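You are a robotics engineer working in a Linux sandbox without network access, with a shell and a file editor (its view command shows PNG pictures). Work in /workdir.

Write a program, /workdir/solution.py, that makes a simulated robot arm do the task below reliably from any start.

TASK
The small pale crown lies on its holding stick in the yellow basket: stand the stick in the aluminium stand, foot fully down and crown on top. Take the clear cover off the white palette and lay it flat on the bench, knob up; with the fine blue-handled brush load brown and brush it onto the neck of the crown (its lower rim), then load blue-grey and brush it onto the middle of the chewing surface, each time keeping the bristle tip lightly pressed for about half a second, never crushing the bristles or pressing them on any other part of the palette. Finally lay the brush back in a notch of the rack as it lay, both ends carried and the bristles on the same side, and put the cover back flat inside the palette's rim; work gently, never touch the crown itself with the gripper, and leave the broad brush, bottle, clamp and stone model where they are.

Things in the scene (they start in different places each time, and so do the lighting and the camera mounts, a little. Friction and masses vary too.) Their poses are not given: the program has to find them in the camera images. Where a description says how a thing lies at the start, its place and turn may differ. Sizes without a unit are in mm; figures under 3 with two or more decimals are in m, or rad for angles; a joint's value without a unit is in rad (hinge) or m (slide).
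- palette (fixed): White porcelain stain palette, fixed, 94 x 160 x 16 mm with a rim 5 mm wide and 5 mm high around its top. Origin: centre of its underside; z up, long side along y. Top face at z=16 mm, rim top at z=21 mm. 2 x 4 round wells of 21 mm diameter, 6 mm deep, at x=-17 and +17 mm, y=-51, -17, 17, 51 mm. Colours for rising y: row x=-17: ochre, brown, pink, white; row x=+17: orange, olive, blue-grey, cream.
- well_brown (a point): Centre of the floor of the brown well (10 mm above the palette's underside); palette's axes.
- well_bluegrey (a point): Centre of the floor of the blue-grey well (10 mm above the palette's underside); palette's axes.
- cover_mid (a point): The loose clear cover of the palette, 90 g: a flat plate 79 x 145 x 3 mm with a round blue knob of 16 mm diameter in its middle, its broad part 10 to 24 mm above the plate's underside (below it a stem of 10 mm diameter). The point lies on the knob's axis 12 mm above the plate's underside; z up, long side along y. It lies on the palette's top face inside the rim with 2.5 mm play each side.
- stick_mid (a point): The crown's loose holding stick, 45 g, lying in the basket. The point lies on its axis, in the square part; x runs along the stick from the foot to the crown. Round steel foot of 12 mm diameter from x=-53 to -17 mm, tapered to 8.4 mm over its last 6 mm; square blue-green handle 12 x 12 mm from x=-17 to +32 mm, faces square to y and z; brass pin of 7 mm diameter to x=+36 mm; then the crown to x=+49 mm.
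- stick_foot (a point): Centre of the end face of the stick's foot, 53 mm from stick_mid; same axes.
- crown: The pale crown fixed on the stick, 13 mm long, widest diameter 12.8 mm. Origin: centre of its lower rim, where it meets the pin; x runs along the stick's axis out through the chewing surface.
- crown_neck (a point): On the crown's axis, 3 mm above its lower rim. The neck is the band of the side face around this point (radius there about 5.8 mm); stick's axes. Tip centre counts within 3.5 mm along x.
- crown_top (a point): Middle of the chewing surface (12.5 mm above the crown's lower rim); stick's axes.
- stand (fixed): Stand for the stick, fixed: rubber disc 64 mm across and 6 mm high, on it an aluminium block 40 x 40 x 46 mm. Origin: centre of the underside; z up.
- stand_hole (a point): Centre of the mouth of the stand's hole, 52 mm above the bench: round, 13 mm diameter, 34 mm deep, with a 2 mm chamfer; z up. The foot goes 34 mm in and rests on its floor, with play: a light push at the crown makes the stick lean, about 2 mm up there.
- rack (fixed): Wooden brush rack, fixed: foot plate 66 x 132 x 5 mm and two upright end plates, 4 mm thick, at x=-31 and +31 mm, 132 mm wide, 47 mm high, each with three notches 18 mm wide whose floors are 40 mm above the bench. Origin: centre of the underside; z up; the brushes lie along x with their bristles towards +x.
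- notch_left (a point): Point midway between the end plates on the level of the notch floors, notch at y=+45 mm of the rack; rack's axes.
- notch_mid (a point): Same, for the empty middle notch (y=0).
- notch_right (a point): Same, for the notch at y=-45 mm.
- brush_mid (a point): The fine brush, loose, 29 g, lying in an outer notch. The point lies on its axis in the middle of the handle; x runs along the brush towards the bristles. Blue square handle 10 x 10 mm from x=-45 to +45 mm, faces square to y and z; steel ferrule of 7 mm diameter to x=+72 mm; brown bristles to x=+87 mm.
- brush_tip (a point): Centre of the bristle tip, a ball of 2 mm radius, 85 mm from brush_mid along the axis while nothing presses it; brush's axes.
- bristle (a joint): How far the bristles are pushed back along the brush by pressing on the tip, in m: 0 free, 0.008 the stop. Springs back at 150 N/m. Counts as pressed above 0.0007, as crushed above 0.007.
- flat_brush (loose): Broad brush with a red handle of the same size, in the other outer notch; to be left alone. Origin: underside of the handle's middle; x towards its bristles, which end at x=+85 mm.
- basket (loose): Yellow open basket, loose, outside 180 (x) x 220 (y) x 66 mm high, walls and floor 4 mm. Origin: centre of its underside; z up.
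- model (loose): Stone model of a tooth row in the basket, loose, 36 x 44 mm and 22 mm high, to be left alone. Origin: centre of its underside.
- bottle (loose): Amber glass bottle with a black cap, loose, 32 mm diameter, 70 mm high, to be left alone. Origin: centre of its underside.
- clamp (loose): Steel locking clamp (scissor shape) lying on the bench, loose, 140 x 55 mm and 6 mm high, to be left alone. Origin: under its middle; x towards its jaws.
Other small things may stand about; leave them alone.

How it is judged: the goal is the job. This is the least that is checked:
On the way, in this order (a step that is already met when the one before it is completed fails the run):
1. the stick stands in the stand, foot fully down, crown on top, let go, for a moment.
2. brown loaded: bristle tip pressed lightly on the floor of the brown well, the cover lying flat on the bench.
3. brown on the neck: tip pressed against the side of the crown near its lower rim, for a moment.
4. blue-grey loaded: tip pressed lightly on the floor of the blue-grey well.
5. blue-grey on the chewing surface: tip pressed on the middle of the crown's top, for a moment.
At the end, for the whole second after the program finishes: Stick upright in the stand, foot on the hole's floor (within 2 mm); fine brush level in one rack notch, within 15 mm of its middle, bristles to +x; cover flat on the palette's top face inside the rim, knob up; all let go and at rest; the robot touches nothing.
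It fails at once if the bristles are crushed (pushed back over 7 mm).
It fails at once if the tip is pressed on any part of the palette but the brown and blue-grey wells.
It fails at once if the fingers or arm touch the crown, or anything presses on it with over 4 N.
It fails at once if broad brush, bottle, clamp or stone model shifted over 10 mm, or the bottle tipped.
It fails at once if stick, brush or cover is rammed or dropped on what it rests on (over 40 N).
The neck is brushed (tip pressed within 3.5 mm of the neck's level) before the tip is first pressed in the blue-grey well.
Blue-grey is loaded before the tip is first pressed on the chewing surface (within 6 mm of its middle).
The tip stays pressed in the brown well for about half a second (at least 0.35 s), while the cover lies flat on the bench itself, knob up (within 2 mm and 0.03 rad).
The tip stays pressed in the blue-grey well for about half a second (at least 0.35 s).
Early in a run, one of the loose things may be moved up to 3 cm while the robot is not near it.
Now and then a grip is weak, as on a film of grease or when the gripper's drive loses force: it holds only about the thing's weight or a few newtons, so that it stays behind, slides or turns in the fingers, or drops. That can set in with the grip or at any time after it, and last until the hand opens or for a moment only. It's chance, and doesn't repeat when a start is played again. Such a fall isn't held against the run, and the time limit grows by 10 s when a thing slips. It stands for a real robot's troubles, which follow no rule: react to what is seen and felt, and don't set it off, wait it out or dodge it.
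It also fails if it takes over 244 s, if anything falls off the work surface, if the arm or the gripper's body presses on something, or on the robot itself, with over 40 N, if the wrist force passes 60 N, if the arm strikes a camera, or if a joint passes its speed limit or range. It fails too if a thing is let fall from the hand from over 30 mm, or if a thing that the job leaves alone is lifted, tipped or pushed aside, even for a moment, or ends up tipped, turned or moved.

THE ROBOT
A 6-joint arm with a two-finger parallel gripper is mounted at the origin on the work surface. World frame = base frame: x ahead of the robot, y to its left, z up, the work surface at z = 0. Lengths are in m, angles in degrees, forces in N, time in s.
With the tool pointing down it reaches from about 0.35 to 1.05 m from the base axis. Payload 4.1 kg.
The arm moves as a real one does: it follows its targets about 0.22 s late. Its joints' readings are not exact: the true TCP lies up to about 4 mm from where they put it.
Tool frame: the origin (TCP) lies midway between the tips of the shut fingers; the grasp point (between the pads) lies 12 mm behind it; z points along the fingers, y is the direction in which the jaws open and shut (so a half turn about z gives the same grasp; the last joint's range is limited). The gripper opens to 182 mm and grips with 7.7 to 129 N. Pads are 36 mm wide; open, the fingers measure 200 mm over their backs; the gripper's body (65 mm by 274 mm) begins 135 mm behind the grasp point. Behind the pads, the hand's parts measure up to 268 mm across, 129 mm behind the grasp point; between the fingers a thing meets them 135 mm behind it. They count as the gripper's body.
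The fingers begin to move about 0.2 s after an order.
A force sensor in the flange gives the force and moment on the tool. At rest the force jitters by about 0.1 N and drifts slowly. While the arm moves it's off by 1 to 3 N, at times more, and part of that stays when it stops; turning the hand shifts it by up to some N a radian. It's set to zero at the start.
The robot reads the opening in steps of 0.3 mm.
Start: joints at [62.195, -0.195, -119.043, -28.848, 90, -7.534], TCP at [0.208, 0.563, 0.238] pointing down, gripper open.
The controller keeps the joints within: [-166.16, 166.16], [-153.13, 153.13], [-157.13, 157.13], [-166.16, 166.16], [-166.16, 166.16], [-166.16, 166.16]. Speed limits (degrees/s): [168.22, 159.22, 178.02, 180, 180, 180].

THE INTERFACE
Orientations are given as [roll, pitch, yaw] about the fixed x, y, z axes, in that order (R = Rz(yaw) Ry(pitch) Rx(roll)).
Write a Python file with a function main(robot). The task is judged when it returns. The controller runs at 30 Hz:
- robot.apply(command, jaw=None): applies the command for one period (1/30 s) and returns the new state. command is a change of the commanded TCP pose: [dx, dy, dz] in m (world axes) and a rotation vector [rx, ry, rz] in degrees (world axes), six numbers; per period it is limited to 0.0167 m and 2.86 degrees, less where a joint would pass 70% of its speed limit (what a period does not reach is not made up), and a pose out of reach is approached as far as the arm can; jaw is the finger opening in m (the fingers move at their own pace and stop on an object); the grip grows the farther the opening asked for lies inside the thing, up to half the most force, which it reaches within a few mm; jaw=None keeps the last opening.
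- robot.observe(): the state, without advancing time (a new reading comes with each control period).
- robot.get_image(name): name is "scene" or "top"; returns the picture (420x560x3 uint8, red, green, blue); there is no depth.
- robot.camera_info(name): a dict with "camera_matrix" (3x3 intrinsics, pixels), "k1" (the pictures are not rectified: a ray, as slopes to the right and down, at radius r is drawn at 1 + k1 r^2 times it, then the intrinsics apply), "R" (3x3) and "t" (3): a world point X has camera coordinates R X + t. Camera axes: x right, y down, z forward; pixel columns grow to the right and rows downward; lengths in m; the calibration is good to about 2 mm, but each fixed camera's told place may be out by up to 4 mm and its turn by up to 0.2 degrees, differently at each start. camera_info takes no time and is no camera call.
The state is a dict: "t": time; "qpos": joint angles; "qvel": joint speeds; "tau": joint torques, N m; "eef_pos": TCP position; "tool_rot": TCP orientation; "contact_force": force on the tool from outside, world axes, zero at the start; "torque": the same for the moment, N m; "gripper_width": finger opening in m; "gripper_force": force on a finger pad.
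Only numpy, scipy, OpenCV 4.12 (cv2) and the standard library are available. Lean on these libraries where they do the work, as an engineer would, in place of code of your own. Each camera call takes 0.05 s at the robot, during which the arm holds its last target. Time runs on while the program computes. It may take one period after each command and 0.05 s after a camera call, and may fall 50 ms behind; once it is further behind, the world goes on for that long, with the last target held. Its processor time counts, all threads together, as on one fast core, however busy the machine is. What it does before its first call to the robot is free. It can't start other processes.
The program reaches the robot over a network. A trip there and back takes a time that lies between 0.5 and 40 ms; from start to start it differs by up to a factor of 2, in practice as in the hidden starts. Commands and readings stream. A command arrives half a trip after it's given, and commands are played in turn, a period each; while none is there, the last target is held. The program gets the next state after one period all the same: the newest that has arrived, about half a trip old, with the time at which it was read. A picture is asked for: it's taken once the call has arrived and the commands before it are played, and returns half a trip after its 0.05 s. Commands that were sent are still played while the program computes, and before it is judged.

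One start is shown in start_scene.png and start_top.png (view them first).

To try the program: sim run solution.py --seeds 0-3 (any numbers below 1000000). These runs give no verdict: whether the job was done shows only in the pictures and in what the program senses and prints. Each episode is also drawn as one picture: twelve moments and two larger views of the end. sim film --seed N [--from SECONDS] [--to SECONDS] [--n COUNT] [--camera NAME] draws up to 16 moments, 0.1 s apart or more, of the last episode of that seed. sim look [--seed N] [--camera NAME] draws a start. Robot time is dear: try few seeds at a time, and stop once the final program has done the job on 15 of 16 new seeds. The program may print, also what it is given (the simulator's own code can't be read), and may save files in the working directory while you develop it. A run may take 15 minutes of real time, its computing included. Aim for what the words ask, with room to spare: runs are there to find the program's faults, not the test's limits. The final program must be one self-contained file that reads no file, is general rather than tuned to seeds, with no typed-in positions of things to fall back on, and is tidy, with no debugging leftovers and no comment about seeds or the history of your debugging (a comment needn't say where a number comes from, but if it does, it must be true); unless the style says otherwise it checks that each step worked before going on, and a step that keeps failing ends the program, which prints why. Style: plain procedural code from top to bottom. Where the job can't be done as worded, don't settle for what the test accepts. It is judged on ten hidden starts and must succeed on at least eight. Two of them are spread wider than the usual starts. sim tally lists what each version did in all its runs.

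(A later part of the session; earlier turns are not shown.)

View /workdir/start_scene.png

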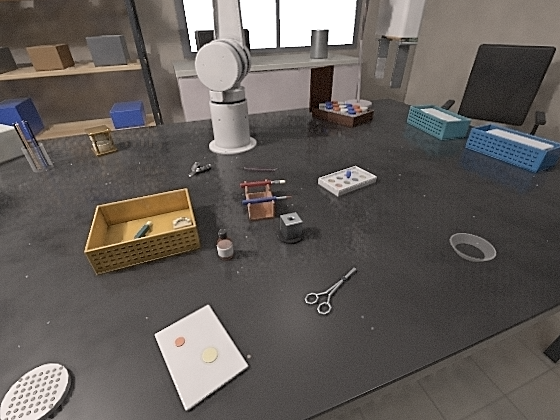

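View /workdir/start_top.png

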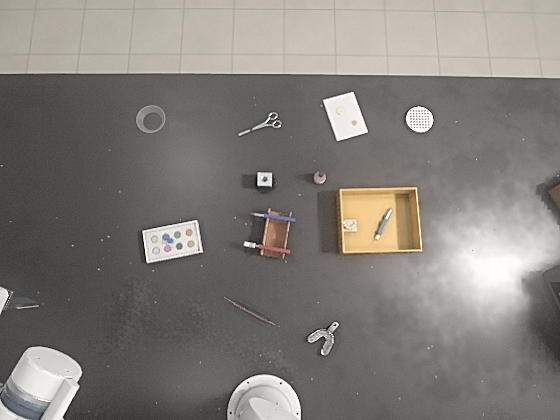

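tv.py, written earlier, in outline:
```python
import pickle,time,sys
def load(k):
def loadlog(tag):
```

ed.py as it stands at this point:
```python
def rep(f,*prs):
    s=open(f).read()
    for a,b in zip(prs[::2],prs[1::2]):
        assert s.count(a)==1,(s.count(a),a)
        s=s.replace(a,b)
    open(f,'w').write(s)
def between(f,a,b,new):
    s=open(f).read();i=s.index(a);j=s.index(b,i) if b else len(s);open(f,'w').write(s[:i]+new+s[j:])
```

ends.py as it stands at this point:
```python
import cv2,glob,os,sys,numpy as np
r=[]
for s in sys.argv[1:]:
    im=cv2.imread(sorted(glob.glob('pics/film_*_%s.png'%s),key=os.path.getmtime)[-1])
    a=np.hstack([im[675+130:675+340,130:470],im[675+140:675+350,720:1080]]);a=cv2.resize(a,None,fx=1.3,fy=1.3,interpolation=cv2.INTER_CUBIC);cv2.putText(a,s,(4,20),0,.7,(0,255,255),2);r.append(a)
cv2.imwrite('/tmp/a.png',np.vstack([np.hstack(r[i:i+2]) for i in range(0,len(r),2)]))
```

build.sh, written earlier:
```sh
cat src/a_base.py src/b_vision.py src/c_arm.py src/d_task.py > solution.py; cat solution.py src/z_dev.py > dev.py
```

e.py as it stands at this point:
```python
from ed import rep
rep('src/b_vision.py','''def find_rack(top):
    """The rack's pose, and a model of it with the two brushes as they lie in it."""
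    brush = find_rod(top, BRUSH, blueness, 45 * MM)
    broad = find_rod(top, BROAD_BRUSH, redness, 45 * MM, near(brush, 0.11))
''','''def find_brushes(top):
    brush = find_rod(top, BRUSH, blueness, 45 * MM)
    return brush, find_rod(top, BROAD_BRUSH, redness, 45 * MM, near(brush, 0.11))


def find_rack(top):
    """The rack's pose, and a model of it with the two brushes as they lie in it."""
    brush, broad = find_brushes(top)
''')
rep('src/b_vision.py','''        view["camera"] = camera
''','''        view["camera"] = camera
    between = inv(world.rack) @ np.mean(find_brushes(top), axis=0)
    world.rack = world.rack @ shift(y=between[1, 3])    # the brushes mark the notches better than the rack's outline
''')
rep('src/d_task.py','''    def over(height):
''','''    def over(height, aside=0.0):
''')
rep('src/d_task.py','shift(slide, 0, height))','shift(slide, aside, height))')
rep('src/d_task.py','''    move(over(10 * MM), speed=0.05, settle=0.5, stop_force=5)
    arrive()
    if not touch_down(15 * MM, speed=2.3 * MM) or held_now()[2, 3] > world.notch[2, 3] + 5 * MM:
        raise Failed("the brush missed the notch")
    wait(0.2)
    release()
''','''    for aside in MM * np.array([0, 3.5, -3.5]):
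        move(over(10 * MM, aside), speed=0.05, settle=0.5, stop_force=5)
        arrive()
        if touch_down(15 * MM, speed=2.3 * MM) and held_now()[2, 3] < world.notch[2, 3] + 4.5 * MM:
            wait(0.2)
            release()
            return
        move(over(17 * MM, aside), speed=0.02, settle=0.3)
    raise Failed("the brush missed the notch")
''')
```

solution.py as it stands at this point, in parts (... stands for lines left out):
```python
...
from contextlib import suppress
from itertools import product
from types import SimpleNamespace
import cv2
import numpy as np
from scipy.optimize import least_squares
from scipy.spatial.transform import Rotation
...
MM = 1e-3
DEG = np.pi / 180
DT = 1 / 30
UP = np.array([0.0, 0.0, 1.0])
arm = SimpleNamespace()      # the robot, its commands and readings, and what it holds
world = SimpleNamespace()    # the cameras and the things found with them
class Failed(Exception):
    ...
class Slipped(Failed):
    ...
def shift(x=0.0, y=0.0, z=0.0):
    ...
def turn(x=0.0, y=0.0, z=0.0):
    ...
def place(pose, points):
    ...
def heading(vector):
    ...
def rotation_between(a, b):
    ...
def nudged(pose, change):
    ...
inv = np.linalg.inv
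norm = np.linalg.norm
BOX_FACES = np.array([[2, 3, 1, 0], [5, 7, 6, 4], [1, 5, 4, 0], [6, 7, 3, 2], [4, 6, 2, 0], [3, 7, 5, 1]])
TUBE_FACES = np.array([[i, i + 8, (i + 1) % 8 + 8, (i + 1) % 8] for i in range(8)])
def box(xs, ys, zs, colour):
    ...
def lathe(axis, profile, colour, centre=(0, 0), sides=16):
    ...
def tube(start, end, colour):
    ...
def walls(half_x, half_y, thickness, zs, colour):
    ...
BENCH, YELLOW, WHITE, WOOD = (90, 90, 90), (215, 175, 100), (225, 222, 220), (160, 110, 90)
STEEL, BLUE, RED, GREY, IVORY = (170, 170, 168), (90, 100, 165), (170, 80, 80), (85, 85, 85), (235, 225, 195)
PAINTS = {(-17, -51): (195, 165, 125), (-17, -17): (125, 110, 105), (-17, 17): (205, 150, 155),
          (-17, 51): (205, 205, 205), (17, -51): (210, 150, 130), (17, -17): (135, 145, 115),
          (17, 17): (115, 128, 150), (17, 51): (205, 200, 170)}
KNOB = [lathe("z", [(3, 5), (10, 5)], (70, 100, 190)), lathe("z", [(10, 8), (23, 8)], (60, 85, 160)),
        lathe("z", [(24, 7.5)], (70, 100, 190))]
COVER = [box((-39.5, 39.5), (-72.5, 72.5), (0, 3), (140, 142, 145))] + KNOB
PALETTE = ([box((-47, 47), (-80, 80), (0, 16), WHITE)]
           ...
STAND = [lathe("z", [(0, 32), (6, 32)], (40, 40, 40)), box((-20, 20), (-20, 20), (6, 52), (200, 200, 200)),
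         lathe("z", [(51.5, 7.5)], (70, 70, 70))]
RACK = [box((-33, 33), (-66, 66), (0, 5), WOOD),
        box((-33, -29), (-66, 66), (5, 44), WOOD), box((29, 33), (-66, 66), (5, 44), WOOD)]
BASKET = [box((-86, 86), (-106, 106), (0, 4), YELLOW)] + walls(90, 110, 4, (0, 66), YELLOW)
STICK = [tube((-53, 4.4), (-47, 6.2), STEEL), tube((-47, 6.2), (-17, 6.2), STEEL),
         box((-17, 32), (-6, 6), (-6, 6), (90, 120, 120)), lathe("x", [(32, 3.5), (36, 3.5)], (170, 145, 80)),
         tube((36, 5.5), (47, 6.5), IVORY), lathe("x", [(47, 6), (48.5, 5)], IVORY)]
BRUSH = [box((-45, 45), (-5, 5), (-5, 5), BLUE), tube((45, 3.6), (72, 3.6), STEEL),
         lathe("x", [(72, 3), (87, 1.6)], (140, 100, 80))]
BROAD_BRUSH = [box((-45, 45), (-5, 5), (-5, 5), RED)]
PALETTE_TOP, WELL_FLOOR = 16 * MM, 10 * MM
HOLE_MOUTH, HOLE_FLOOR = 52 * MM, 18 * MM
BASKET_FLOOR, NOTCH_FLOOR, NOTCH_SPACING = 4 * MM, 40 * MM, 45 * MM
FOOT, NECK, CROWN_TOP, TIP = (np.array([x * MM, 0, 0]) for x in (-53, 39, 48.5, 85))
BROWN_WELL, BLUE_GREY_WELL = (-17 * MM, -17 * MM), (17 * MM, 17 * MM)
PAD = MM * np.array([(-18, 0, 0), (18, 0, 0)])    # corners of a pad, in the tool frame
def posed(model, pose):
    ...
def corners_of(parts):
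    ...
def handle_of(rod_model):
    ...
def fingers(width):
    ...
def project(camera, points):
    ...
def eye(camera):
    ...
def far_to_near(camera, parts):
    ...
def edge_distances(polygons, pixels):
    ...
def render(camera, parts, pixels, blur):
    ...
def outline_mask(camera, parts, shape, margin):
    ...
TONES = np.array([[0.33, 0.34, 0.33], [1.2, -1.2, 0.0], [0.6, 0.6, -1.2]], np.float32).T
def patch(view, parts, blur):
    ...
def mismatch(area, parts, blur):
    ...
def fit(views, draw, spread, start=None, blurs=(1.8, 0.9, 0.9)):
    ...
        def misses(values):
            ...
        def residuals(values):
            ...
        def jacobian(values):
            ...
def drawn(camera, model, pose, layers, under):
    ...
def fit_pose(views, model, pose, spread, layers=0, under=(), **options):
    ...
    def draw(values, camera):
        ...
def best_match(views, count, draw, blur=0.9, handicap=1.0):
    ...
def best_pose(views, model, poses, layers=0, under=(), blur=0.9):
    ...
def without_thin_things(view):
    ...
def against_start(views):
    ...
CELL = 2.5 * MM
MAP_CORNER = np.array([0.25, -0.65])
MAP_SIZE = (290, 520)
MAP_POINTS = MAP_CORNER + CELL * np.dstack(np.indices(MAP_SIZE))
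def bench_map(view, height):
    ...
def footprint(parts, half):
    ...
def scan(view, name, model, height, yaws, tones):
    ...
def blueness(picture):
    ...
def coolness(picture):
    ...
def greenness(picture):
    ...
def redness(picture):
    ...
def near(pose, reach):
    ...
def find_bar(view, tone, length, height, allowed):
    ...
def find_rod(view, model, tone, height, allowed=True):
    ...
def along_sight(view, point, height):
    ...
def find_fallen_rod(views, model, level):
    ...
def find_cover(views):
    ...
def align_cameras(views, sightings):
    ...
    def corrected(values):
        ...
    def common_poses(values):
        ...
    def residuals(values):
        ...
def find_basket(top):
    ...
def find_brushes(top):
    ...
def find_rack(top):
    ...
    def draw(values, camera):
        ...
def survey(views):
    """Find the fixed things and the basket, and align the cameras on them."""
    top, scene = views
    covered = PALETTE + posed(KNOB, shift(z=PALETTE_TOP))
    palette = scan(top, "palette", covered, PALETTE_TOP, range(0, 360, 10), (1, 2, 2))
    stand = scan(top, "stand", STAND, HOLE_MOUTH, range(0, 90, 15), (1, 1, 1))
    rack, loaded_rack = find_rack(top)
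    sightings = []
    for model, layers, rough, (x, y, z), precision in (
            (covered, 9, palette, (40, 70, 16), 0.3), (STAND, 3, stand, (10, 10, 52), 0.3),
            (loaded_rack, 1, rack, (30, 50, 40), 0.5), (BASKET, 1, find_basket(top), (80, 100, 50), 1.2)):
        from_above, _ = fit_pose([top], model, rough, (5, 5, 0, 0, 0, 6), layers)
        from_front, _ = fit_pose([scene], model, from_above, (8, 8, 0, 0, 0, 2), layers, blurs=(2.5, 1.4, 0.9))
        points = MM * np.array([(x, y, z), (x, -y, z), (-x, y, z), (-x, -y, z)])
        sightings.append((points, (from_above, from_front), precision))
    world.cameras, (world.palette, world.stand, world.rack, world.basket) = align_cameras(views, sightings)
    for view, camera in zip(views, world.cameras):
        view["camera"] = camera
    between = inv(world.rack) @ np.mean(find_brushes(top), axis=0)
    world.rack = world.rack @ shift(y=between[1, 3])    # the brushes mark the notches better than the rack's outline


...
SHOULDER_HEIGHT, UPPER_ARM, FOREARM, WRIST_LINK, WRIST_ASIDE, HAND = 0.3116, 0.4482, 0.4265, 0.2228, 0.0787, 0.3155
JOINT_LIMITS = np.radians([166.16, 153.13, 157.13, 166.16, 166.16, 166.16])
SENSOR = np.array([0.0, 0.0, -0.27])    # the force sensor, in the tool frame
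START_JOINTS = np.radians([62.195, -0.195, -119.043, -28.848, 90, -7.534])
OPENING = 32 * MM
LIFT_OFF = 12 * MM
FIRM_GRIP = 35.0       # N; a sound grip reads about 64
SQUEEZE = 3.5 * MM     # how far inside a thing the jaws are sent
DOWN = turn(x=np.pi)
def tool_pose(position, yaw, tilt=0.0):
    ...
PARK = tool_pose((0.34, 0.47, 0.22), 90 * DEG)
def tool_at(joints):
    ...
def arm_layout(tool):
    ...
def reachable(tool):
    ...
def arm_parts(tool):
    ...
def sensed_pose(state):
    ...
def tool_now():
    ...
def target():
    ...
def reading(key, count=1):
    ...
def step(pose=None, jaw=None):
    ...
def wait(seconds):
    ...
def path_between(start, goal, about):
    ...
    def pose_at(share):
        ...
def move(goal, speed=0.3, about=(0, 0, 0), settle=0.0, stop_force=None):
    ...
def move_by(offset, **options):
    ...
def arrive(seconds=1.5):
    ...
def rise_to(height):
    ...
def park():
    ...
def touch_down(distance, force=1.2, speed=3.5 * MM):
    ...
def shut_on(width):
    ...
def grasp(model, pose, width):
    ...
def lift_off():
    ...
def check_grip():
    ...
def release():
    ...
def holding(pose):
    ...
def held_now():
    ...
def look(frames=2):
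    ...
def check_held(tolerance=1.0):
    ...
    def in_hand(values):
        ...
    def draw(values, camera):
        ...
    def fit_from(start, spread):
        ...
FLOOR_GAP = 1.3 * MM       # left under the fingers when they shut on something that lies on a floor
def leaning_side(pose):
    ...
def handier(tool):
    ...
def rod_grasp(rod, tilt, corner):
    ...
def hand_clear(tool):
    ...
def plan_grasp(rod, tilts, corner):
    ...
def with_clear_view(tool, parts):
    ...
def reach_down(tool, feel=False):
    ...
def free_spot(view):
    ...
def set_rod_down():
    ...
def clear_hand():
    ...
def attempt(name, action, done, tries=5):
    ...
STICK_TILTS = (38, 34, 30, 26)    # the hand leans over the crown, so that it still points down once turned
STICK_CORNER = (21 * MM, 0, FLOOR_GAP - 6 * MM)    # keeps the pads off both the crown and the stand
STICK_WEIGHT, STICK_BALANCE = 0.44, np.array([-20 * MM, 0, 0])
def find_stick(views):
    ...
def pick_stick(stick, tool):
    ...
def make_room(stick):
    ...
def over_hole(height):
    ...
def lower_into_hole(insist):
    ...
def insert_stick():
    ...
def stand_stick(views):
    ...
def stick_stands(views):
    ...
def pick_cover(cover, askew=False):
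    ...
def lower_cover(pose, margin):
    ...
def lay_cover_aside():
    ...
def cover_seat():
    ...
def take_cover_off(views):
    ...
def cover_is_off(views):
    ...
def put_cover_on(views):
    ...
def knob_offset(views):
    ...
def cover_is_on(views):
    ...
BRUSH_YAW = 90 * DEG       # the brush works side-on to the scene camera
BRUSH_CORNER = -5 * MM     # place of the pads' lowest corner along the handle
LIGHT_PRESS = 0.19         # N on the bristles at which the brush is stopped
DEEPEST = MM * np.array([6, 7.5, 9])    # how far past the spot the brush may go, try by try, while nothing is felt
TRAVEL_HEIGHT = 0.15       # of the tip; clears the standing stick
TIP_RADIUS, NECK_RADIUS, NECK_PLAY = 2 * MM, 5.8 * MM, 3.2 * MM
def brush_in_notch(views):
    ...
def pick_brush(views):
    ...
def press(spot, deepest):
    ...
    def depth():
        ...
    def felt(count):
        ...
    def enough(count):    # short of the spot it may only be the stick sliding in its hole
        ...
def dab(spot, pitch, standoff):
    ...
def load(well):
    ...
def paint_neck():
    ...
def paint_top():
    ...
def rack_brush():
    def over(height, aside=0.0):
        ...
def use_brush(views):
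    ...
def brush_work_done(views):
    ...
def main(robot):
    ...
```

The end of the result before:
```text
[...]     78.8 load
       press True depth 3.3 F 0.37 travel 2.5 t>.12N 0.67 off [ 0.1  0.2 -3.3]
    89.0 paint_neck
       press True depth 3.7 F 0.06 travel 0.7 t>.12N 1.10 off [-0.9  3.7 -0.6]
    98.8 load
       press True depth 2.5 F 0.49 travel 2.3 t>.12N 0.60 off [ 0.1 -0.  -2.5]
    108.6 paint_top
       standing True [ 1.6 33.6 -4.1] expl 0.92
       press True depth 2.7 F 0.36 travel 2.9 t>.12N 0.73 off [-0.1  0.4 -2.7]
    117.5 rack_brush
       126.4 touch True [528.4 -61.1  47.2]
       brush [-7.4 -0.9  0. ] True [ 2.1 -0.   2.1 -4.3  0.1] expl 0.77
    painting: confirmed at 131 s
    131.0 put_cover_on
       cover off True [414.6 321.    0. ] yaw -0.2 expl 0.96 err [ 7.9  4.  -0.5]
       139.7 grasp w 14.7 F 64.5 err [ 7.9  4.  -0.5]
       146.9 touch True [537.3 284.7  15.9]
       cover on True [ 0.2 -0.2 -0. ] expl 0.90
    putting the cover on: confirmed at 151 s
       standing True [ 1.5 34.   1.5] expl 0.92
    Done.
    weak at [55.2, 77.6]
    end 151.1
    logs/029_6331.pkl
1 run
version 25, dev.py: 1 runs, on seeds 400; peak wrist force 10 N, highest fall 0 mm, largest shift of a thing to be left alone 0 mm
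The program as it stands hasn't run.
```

```bash
cd /workdir && cat > t17.py <<'EOF'
from solution import *
import pickle,time
from tv import load,loadlog,over
np.set_printoptions(precision=1,suppress=True,linewidth=200)
def cases():
    for k in range(40):yield k,load(k)
    for t in('018','019','020','021','023','029','022','024'):yield t,[dict(camera=v['camera'],image=v['image']) for v in loadlog(t)['looks'][0][1]]
R=[];ims=[]
for k,V in cases():
    survey(V);top=V[0];b,r=find_brushes(top);br=posed(BRUSH,b)+posed(BROAD_BRUSH,r)
    r0,_=find_rack(top)
    def dr(P,camera):
        parts=posed(RACK,P);return parts,parts[:1]+far_to_near(camera,parts[1:])+br
    xs=MM*np.arange(-9,9.1,1.5);t=time.process_time()
    out=[xs[best_match(vs,len(xs),lambda i,c:dr(world.rack@shift(xs[i]),c))]*1e3 for vs in(V[:1],V[1:],V)]
    row=[(inv(world.rack)@b)[0,3]*1e3,(inv(world.rack)@r)[0,3]*1e3,(inv(world.rack)@r0)[0,3]*1e3]+out;R.append(row);print(k,np.array(row),'%.2f'%(time.process_time()-t))
    ims.append((abs(row[0]+row[1]),k,np.vstack([over(v,posed(RACK,world.rack),size=300) for v in V])))
R=np.array(R);print(R.mean(0),R.std(0));np.set_printoptions(precision=2);print(np.corrcoef(R.T))
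ims.sort(key=lambda a:-a[0]);print([i[1] for i in ims[:6]]);cv2.imwrite('/tmp/a.png',np.hstack([i[2] for i in ims[:6]]))
EOF
python3 t17.py
```

View /tmp/a.png

```text
0 [ 3.1 -2.7  0.7  0.   0.   0. ] 0.29
1 [ 1.7 -1.7  0.2  0.   0.   0. ] 0.30
2 [-1.7  2.9 -0.2  0.   0.   0. ] 0.22
3 [ 3.3  0.9 -2.1 -1.5  4.5  4.5] 0.24
4 [-1.4  4.5 -1.  -1.5  0.  -1.5] 0.30
5 [-2.   0.4  1.4  0.   0.   0. ] 0.33
6 [-2.7  2.7  0.2  0.  -1.5  0. ] 0.30
7 [ 6.2  1.8 -1.1 -3.   1.5  3. ] 0.27
8 [ 0.8 -2.8 -0.9 -1.5  0.  -1.5] 0.27
9 [-3.3 -3.9  0.6 -1.5  0.  -1.5] 0.33
10 [-2.1 -0.  -0.3  1.5  1.5  1.5] 0.31
11 [-3.3 -0.7  1.4 -4.5 -3.  -3. ] 0.30
12 [-2.1  0.8 -1.6 -1.5  0.  -1.5] 0.27
13 [-1.9  0.3  0.6  0.   0.   0. ] 0.25
14 [-7.7 -6.7 -0.2  1.5 -3.  -4.5] 0.28
15 [-3.4 -0.3 -1.2 -1.5  1.5  0. ] 0.25
16 [ 1.8  2.  -0.9 -1.5  0.   0. ] 0.27
17 [5.4 2.3 2.4 4.5 3.  3. ] 0.24
18 [ 1.9 -1.4 -0.3  0.   0.   0. ] 0.30
19 [-0.3 -2.8 -2.7  0.   1.5  0. ] 0.29
20 [-6.  -1.7  1.1 -4.5 -3.  -3. ] 0.24
21 [ 2.   1.7 -0.7 -1.5  1.5  1.5] 0.30
22 [ 4.3  5.4 -1.4 -1.5  6.  -1.5] 0.24
23 [-6.4 -8.8 -0.5  1.5 -3.   0. ] 0.24
24 [-0.2 -4.  -0.3  0.   1.5  0. ] 0.27
25 [-2.4  2.  -0.8 -1.5  1.5  0. ] 0.30
26 [0.7 2.  2.1 3.  3.  3. ] 0.26
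27 [ 0.3  1.6 -0.7 -1.5  0.   0. ] 0.30
28 [-5.9 -2.5 -2.5 -1.5  0.  -1.5] 0.27
29 [ 1.6  0.   1.1 -1.5 -1.5 -1.5] 0.24
30 [-4.2  2.1 -1.  -1.5  1.5  0. ] 0.22
31 [-4.7 -1.2 -3.7 -4.5 -1.5 -3. ] 0.26
32 [-0.8  2.2  0.1  0.   1.5  0. ] 0.26
33 [-0.5  4.3  0.5  0.   0.   0. ] 0.21
34 [-0.5 -3.5 -1.4 -1.5  0.  -1.5] 0.29
35 [-4.4  0.8 -1.  -1.5  0.   0. ] 0.26
36 [ 3.  -1.8 -0.1  0.   0.   0. ] 0.21
37 [-1.5 -3.3  1.  -1.5  0.  -1.5] 0.21
38 [-6.9 -6.  -3.2 -6.  -1.5 -4.5] 0.22
39 [-4.9 -5.2  0.9 -7.5 -3.  -6. ] 0.28
018 [-0.9 -0.7 -0.3  1.5  0.   0. ] 0.29
019 [-5.2  0.1  0.6 -7.5 -4.5 -6. ] 0.29
020 [-7.4 -5.  -0.1 -6.  -3.  -4.5] 0.27
021 [ 0.6  3.9 -0.6 -1.5 -1.5 -1.5] 0.27
023 [-7.3 -3.8 -0.3 -1.5 -1.5 -1.5] 0.24
029 [-11.3  -1.6  -0.4   0.   -1.5   0. ] 0.24
022 [-3.1  0.2 -1.5 -3.  -1.5 -1.5] 0.26
024 [ 3.5  2.   0.2  1.5 -1.5  0. ] 0.27
[-1.6 -0.5 -0.4 -1.2 -0.1 -0.8] [3.7 3.1 1.2 2.4 2.  2.1]
[[ 1.    0.5   0.14  0.37  0.61  0.59]
 [ 0.5   1.    0.08  0.2   0.48  0.44]
 [ 0.14  0.08  1.    0.27 -0.14  0.07]
 [ 0.37  0.2   0.27  1.    0.46  0.7 ]
 [ 0.61  0.48 -0.14  0.46  1.    0.72]
 [ 0.59  0.44  0.07  0.7   0.72  1.  ]]
[23, 14, '029', 38, '020', '023']
```

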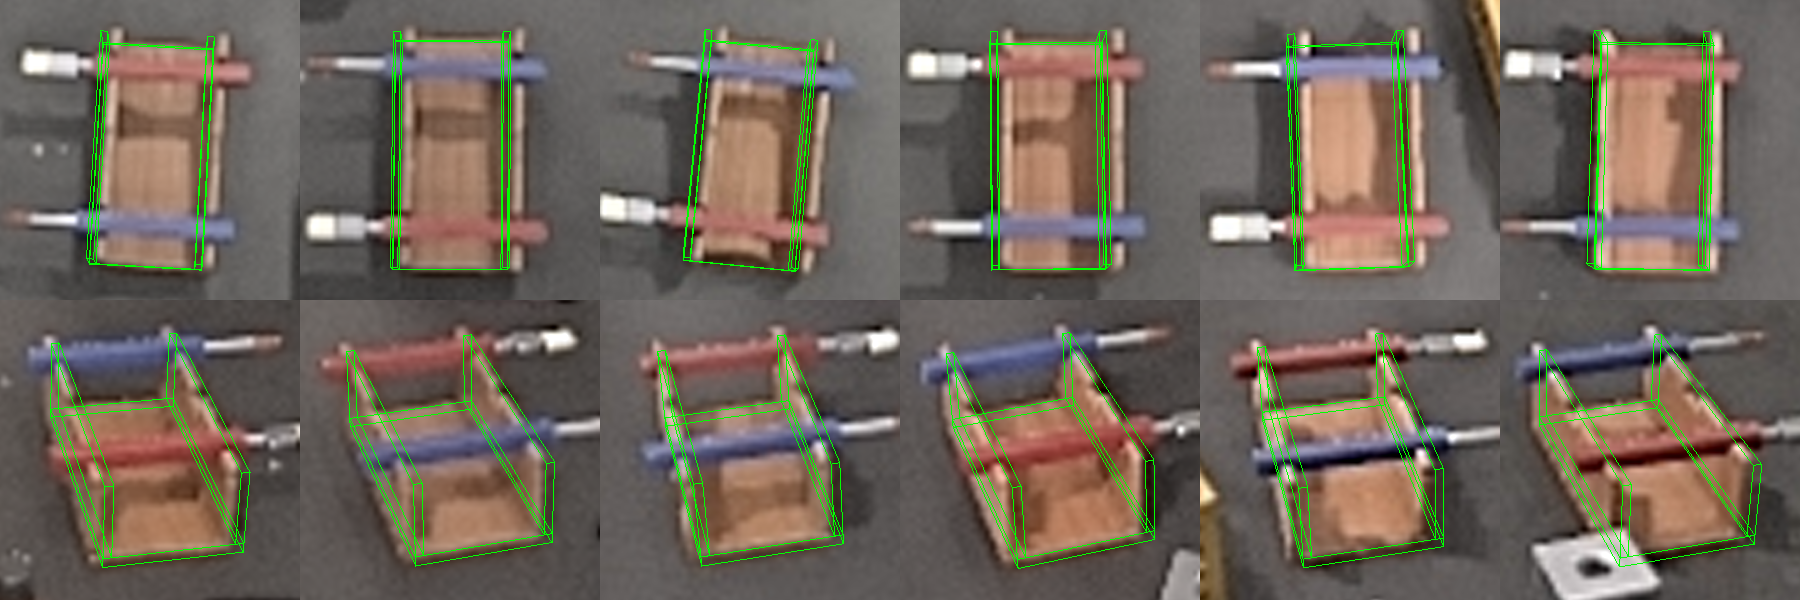

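```bash
cd /workdir && cat > e.py <<'EOF'
from ed import rep
rep('src/b_vision.py','''    between = inv(world.rack) @ np.mean(find_brushes(top), axis=0)
    world.rack = world.rack @ shift(y=between[1, 3])    # the brushes mark the notches better than the rack's outline
''','''    world.rack[:2, 3] = np.mean(find_brushes(top), axis=0)[:2, 3]    # shadows mislead the rack's own outline more
''')
EOF
python3 e.py && sh build.sh; awk 'length>120' solution.py; python3 t17.py | tail -16 | head -9; md5sum solution.py
```

View /tmp/a.png

```text
018 [-0.1  0.1  0.5  1.5  0.   1.5] 0.27
019 [-2.7  2.7  3.2 -4.5 -1.5 -3. ] 0.31
020 [-1.2  1.2  6.1  0.   3.   1.5] 0.29
021 [-1.7  1.7 -2.9 -4.5 -3.  -3. ] 0.25
023 [-1.7  1.7  5.2  4.5  3.   3. ] 0.27
029 [-4.9  4.9  6.1  0.   4.5  6. ] 0.26
022 [-1.6  1.6 -0.  -1.5  0.   0. ] 0.30
024 [ 0.7 -0.7 -2.6 -1.5 -3.  -3. ] 0.32
[-0.5  0.5  0.7 -0.2  0.9  0.4] [1.7 1.7 3.  2.4 2.1 2.3]
17111a6c573bbbf60bde21202e195fef  solution.py
```

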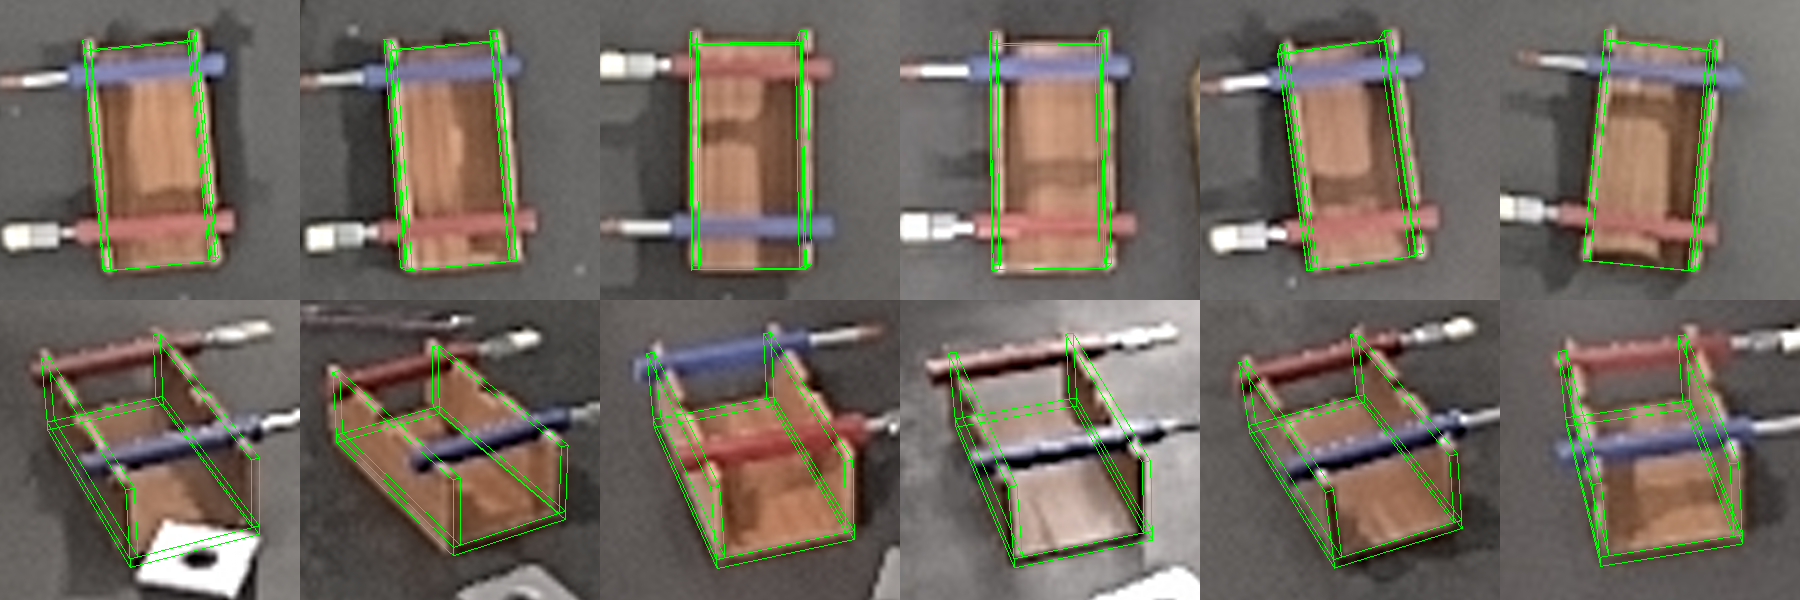

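```bash
cd /workdir && md5sum solution.py; sim tally | tail -2; sim run solution.py --seeds 500-503 | grep -v drawn; sim tally | tail -1
```

```text
17111a6c573bbbf60bde21202e195fef  solution.py
version 25, dev.py: 1 runs, on seeds 400; peak wrist force 10 N, highest fall 0 mm, largest shift of a thing to be left alone 0 mm
The program as it stands hasn't run.
seed 500: ran (155.62 s, 10.18 s of it while the program computed)
  peaks (forces smoothed over 0.04 s; joint_speed as a share of its limit): {'wrist_N': 9.19, 'joint_speed': 0.4}
  printed:
    standing the stick: confirmed at 45 s
    taking the cover off: confirmed at 64 s
    painting: confirmed at 134 s
    putting the cover on: confirmed at 154 s
    Done.
seed 501: ran (156.54 s, 11.16 s of it while the program computed)
  peaks (forces smoothed over 0.04 s; joint_speed as a share of its limit): {'wrist_N': 9.21, 'joint_speed': 0.4}
  printed:
    standing the stick: confirmed at 48 s
    taking the cover off: confirmed at 69 s
    painting: confirmed at 134 s
    putting the cover on: confirmed at 155 s
    Done.
seed 502: ran (164.72 s, 10.45 s of it while the program computed)
  peaks (forces smoothed over 0.04 s; joint_speed as a share of its limit): {'wrist_N': 12.68, 'joint_speed': 0.4}
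  printed:
    standing the stick: confirmed at 51 s
    taking the cover off: confirmed at 74 s
    painting: confirmed at 142 s
    putting the cover on: confirmed at 163 s
    Done.
seed 503: ran (152.75 s, 10.57 s of it while the program computed)
  peaks (forces smoothed over 0.04 s; joint_speed as a share of its limit): {'wrist_N': 9.66, 'joint_speed': 0.4}
  printed:
    standing the stick: confirmed at 44 s
    taking the cover off: confirmed at 67 s
    painting: confirmed at 130 s
    putting the cover on: confirmed at 151 s
    Done.
4 run
version 26, solution.py as it stands: 4 runs, on seeds 500-503; peak wrist force 13 N, highest fall 0 mm, largest shift of a thing to be left alone 0 mm
```

```bash
cd /workdir && sim run solution.py --seeds 504-507 | grep -v drawn; sim tally | tail -1; python3 ends.py 500 501 502 503 504 505 506 507
```

View /tmp/a.png

```text
seed 504: ran (200.64 s, 11.96 s of it while the program computed)
  peaks (forces smoothed over 0.04 s; joint_speed as a share of its limit): {'wrist_N': 9.68, 'joint_speed': 0.4}
  printed:
    standing the stick: confirmed at 49 s
    taking the cover off: confirmed at 114 s
    painting: confirmed at 178 s
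    putting the cover on: confirmed at 199 s
    Done.
seed 505: ran (154.63 s, 10.3 s of it while the program computed)
  peaks (forces smoothed over 0.04 s; joint_speed as a share of its limit): {'wrist_N': 11.87, 'joint_speed': 0.4}
  printed:
    standing the stick: confirmed at 48 s
    taking the cover off: confirmed at 68 s
    painting: confirmed at 132 s
    putting the cover on: confirmed at 153 s
    Done.
seed 506: ran (157.74 s, 10.82 s of it while the program computed)
  peaks (forces smoothed over 0.04 s; joint_speed as a share of its limit): {'wrist_N': 9.61, 'joint_speed': 0.4}
  printed:
    standing the stick: confirmed at 44 s
    taking the cover off: confirmed at 64 s
    painting: confirmed at 129 s
    putting the cover on: confirmed at 156 s
    Done.
seed 507: ran (154.49 s, 10.86 s of it while the program computed)
  peaks (forces smoothed over 0.04 s; joint_speed as a share of its limit): {'wrist_N': 11.42, 'joint_speed': 0.4}
  printed:
    standing the stick: confirmed at 44 s
    taking the cover off: confirmed at 64 s
    painting: confirmed at 132 s
    putting the cover on: confirmed at 153 s
    Done.
4 run
version 26, solution.py as it stands: 8 runs, on seeds 500-507; peak wrist force 13 N, highest fall 0 mm, largest shift of a thing to be left alone 0 mm
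```

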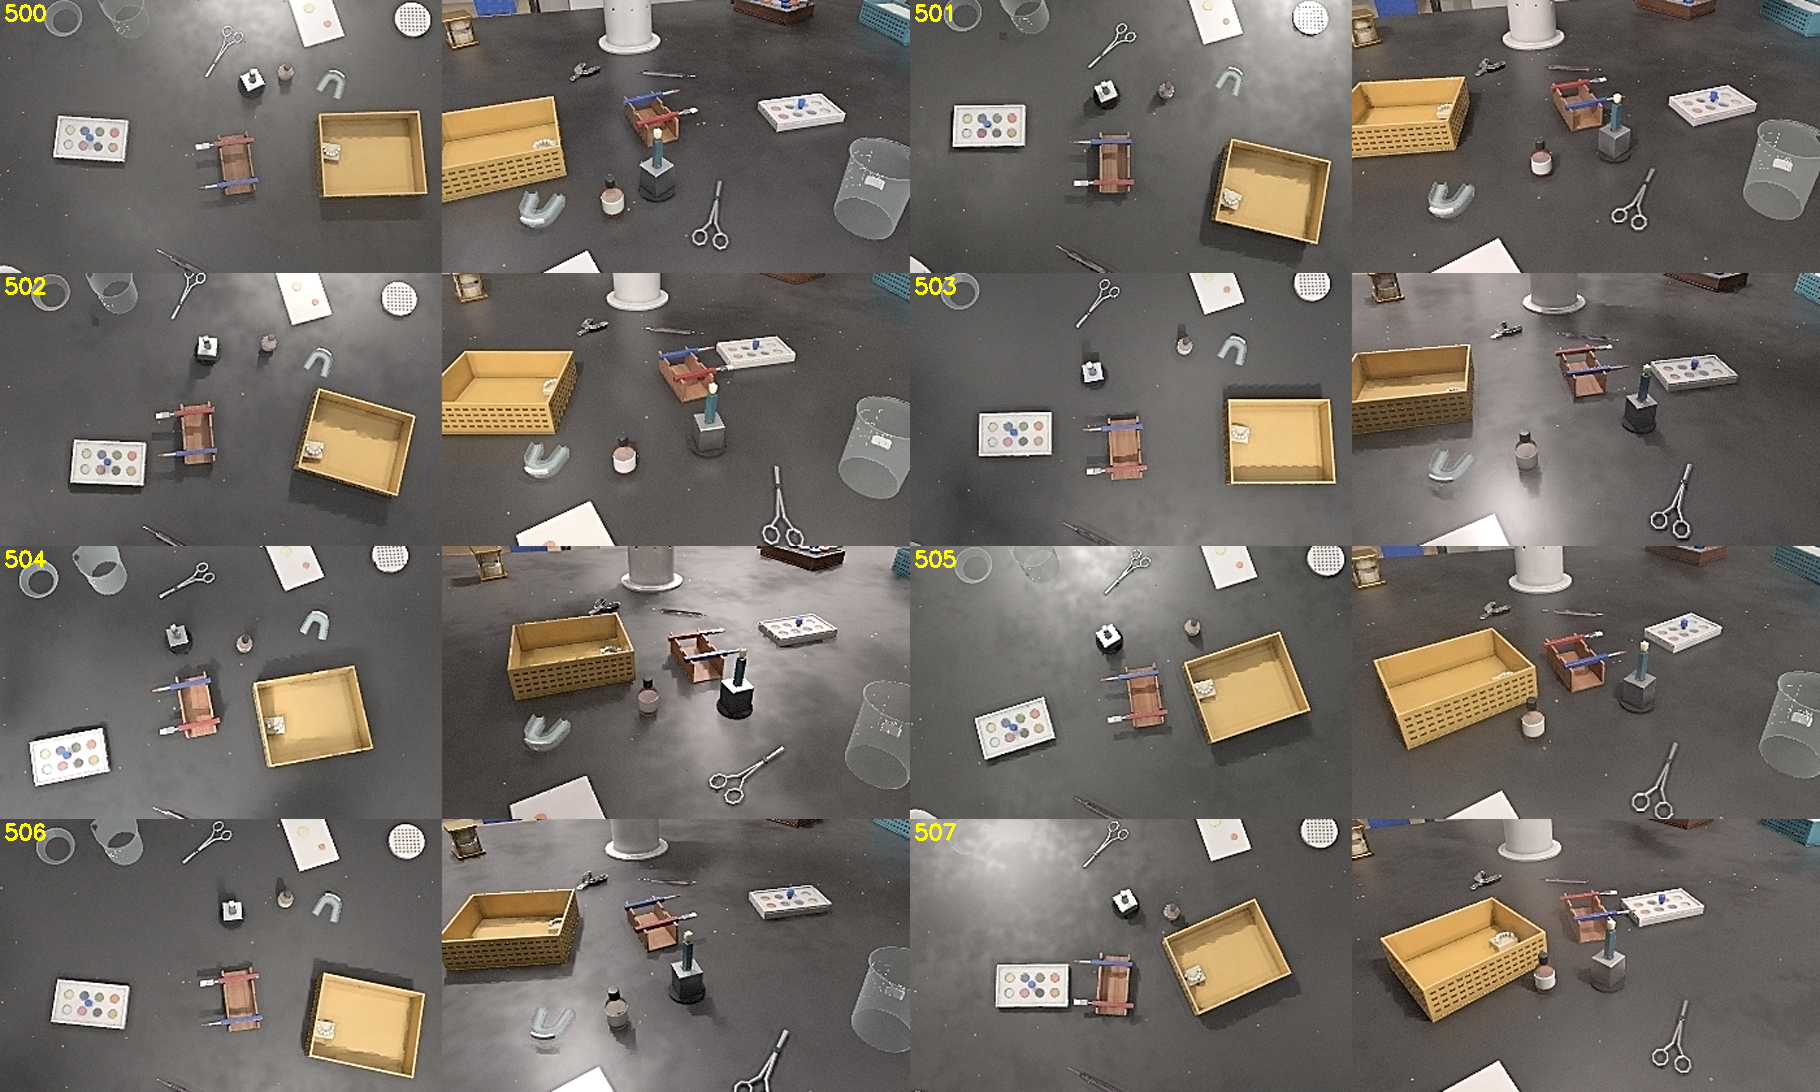

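```bash
cd /workdir && f=$(sim film --seed 504 --from 52 --to 115 --n 16 --camera top| awk '{print $2}'); cp $f /tmp/b.png
```

View /tmp/b.png

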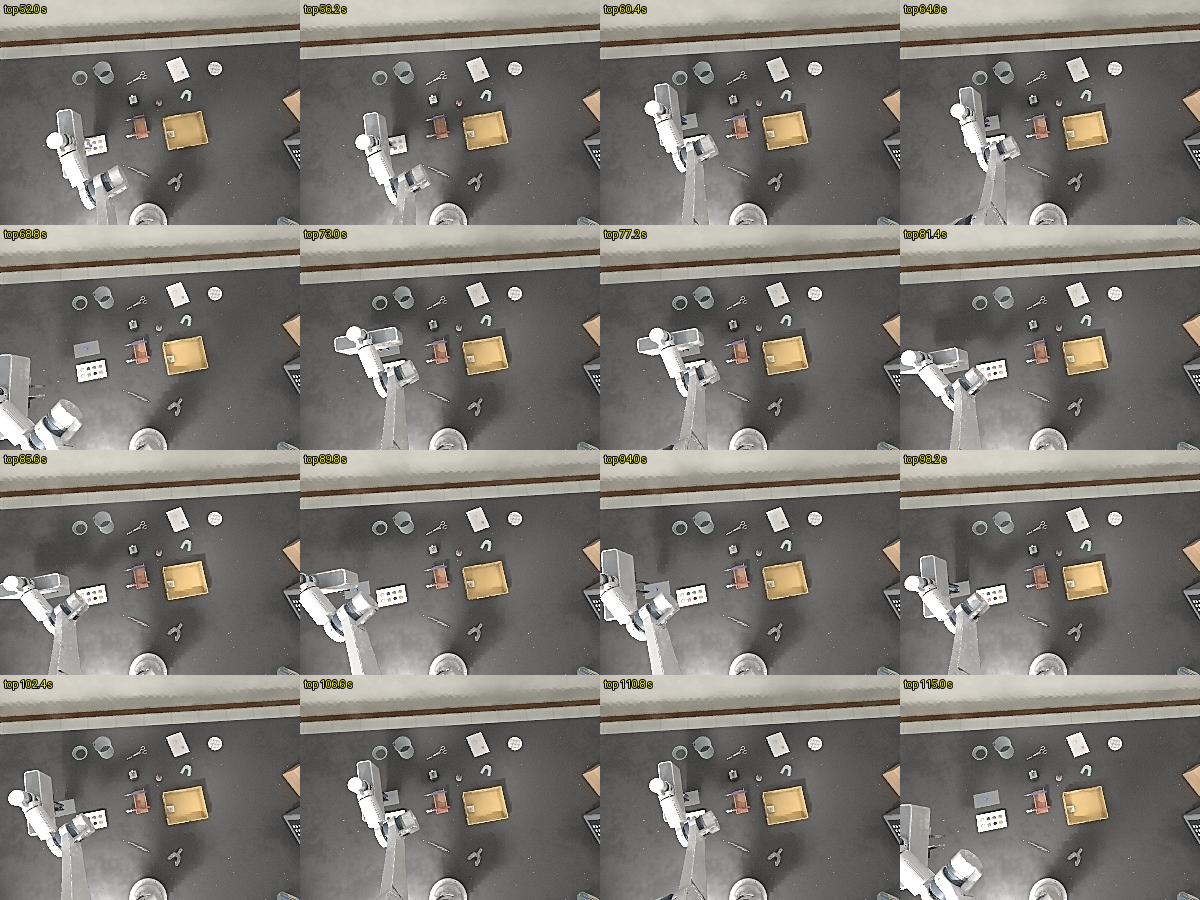

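```bash
cd /workdir && sim run solution.py --seeds 508-511 | grep -v drawn; sim tally | tail -1
```

```text
seed 508: ran (163.69 s, 10.56 s of it while the program computed)
  peaks (forces smoothed over 0.04 s; joint_speed as a share of its limit): {'wrist_N': 10.91, 'joint_speed': 0.4}
  printed:
    standing the stick: confirmed at 53 s
    taking the cover off: confirmed at 76 s
    painting: confirmed at 141 s
    putting the cover on: confirmed at 162 s
    Done.
seed 509: ran (154.61 s, 11.16 s of it while the program computed)
  peaks (forces smoothed over 0.04 s; joint_speed as a share of its limit): {'wrist_N': 11.57, 'joint_speed': 0.39}
  printed:
    standing the stick: confirmed at 45 s
    taking the cover off: confirmed at 65 s
    painting: confirmed at 132 s
    putting the cover on: confirmed at 153 s
    Done.
seed 510: ran (158.36 s, 10.65 s of it while the program computed)
  peaks (forces smoothed over 0.04 s; joint_speed as a share of its limit): {'wrist_N': 6.87, 'joint_speed': 0.4}
  printed:
    standing the stick: confirmed at 47 s
    taking the cover off: confirmed at 69 s
    painting: confirmed at 136 s
    putting the cover on: confirmed at 156 s
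    Done.
seed 511: ran (157.15 s, 10.57 s of it while the program computed)
  peaks (forces smoothed over 0.04 s; joint_speed as a share of its limit): {'wrist_N': 12.67, 'joint_speed': 0.4}
  printed:
    standing the stick: confirmed at 46 s
    taking the cover off: confirmed at 66 s
    painting: confirmed at 135 s
    putting the cover on: confirmed at 155 s
    Done.
4 run
version 26, solution.py as it stands: 12 runs, on seeds 500-511; peak wrist force 13 N, highest fall 0 mm, largest shift of a thing to be left alone 0 mm
```

```bash
cd /workdir && sim run solution.py --seeds 512-515 | grep -v drawn; sim tally | tail -1; python3 ends.py 508 509 510 511 512 513 514 515; md5sum solution.py; wc -l solution.py; grep -n -i -E 'seed|debug|open\(|pickle|TODO' solution.py
```

View /tmp/a.png

```text
seed 512: ran (158.27 s, 11.23 s of it while the program computed)
  peaks (forces smoothed over 0.04 s; joint_speed as a share of its limit): {'wrist_N': 12.37, 'joint_speed': 0.4}
  printed:
    standing the stick: confirmed at 46 s
    taking the cover off: confirmed at 70 s
    painting: confirmed at 136 s
    putting the cover on: confirmed at 156 s
    Done.
seed 513: ran (161.49 s, 11.64 s of it while the program computed)
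  peaks (forces smoothed over 0.04 s; joint_speed as a share of its limit): {'wrist_N': 11.77, 'joint_speed': 0.4}
  printed:
    standing the stick: confirmed at 54 s
    taking the cover off: confirmed at 74 s
    painting: confirmed at 139 s
    putting the cover on: confirmed at 160 s
    Done.
seed 514: ran (181.04 s, 11.47 s of it while the program computed)
  peaks (forces smoothed over 0.04 s; joint_speed as a share of its limit): {'wrist_N': 8.97, 'joint_speed': 0.4}
  printed:
    standing the stick: confirmed at 58 s
    taking the cover off: confirmed at 81 s
    painting: confirmed at 155 s
    putting the cover on: confirmed at 179 s
    Done.
seed 515: ran (169.64 s, 11.1 s of it while the program computed)
  peaks (forces smoothed over 0.04 s; joint_speed as a share of its limit): {'wrist_N': 8.26, 'joint_speed': 0.4}
  printed:
    standing the stick: confirmed at 55 s
    taking the cover off: confirmed at 78 s
    painting: confirmed at 144 s
    putting the cover on: confirmed at 168 s
    Done.
4 run
version 26, solution.py as it stands: 16 runs, on seeds 500-515; peak wrist force 13 N, highest fall 0 mm, largest shift of a thing to be left alone 0 mm
17111a6c573bbbf60bde21202e195fef  solution.py
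1388 solution.py
```

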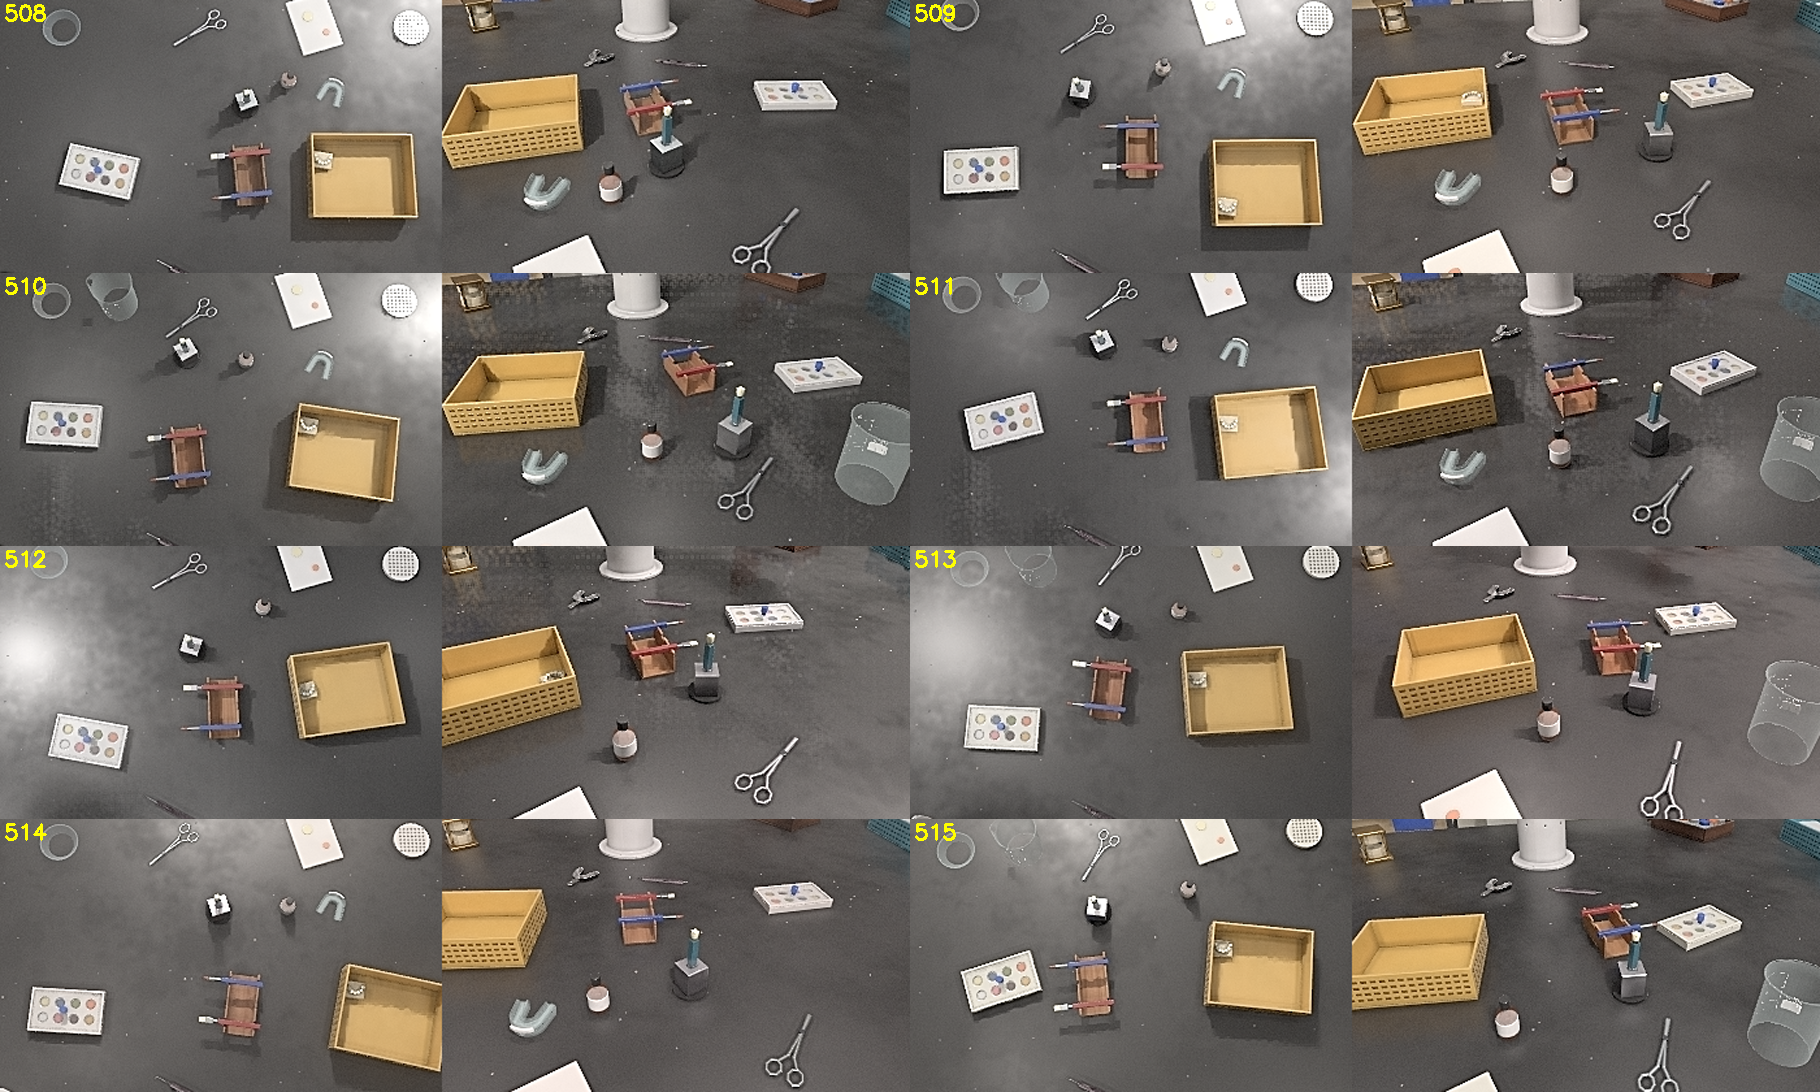

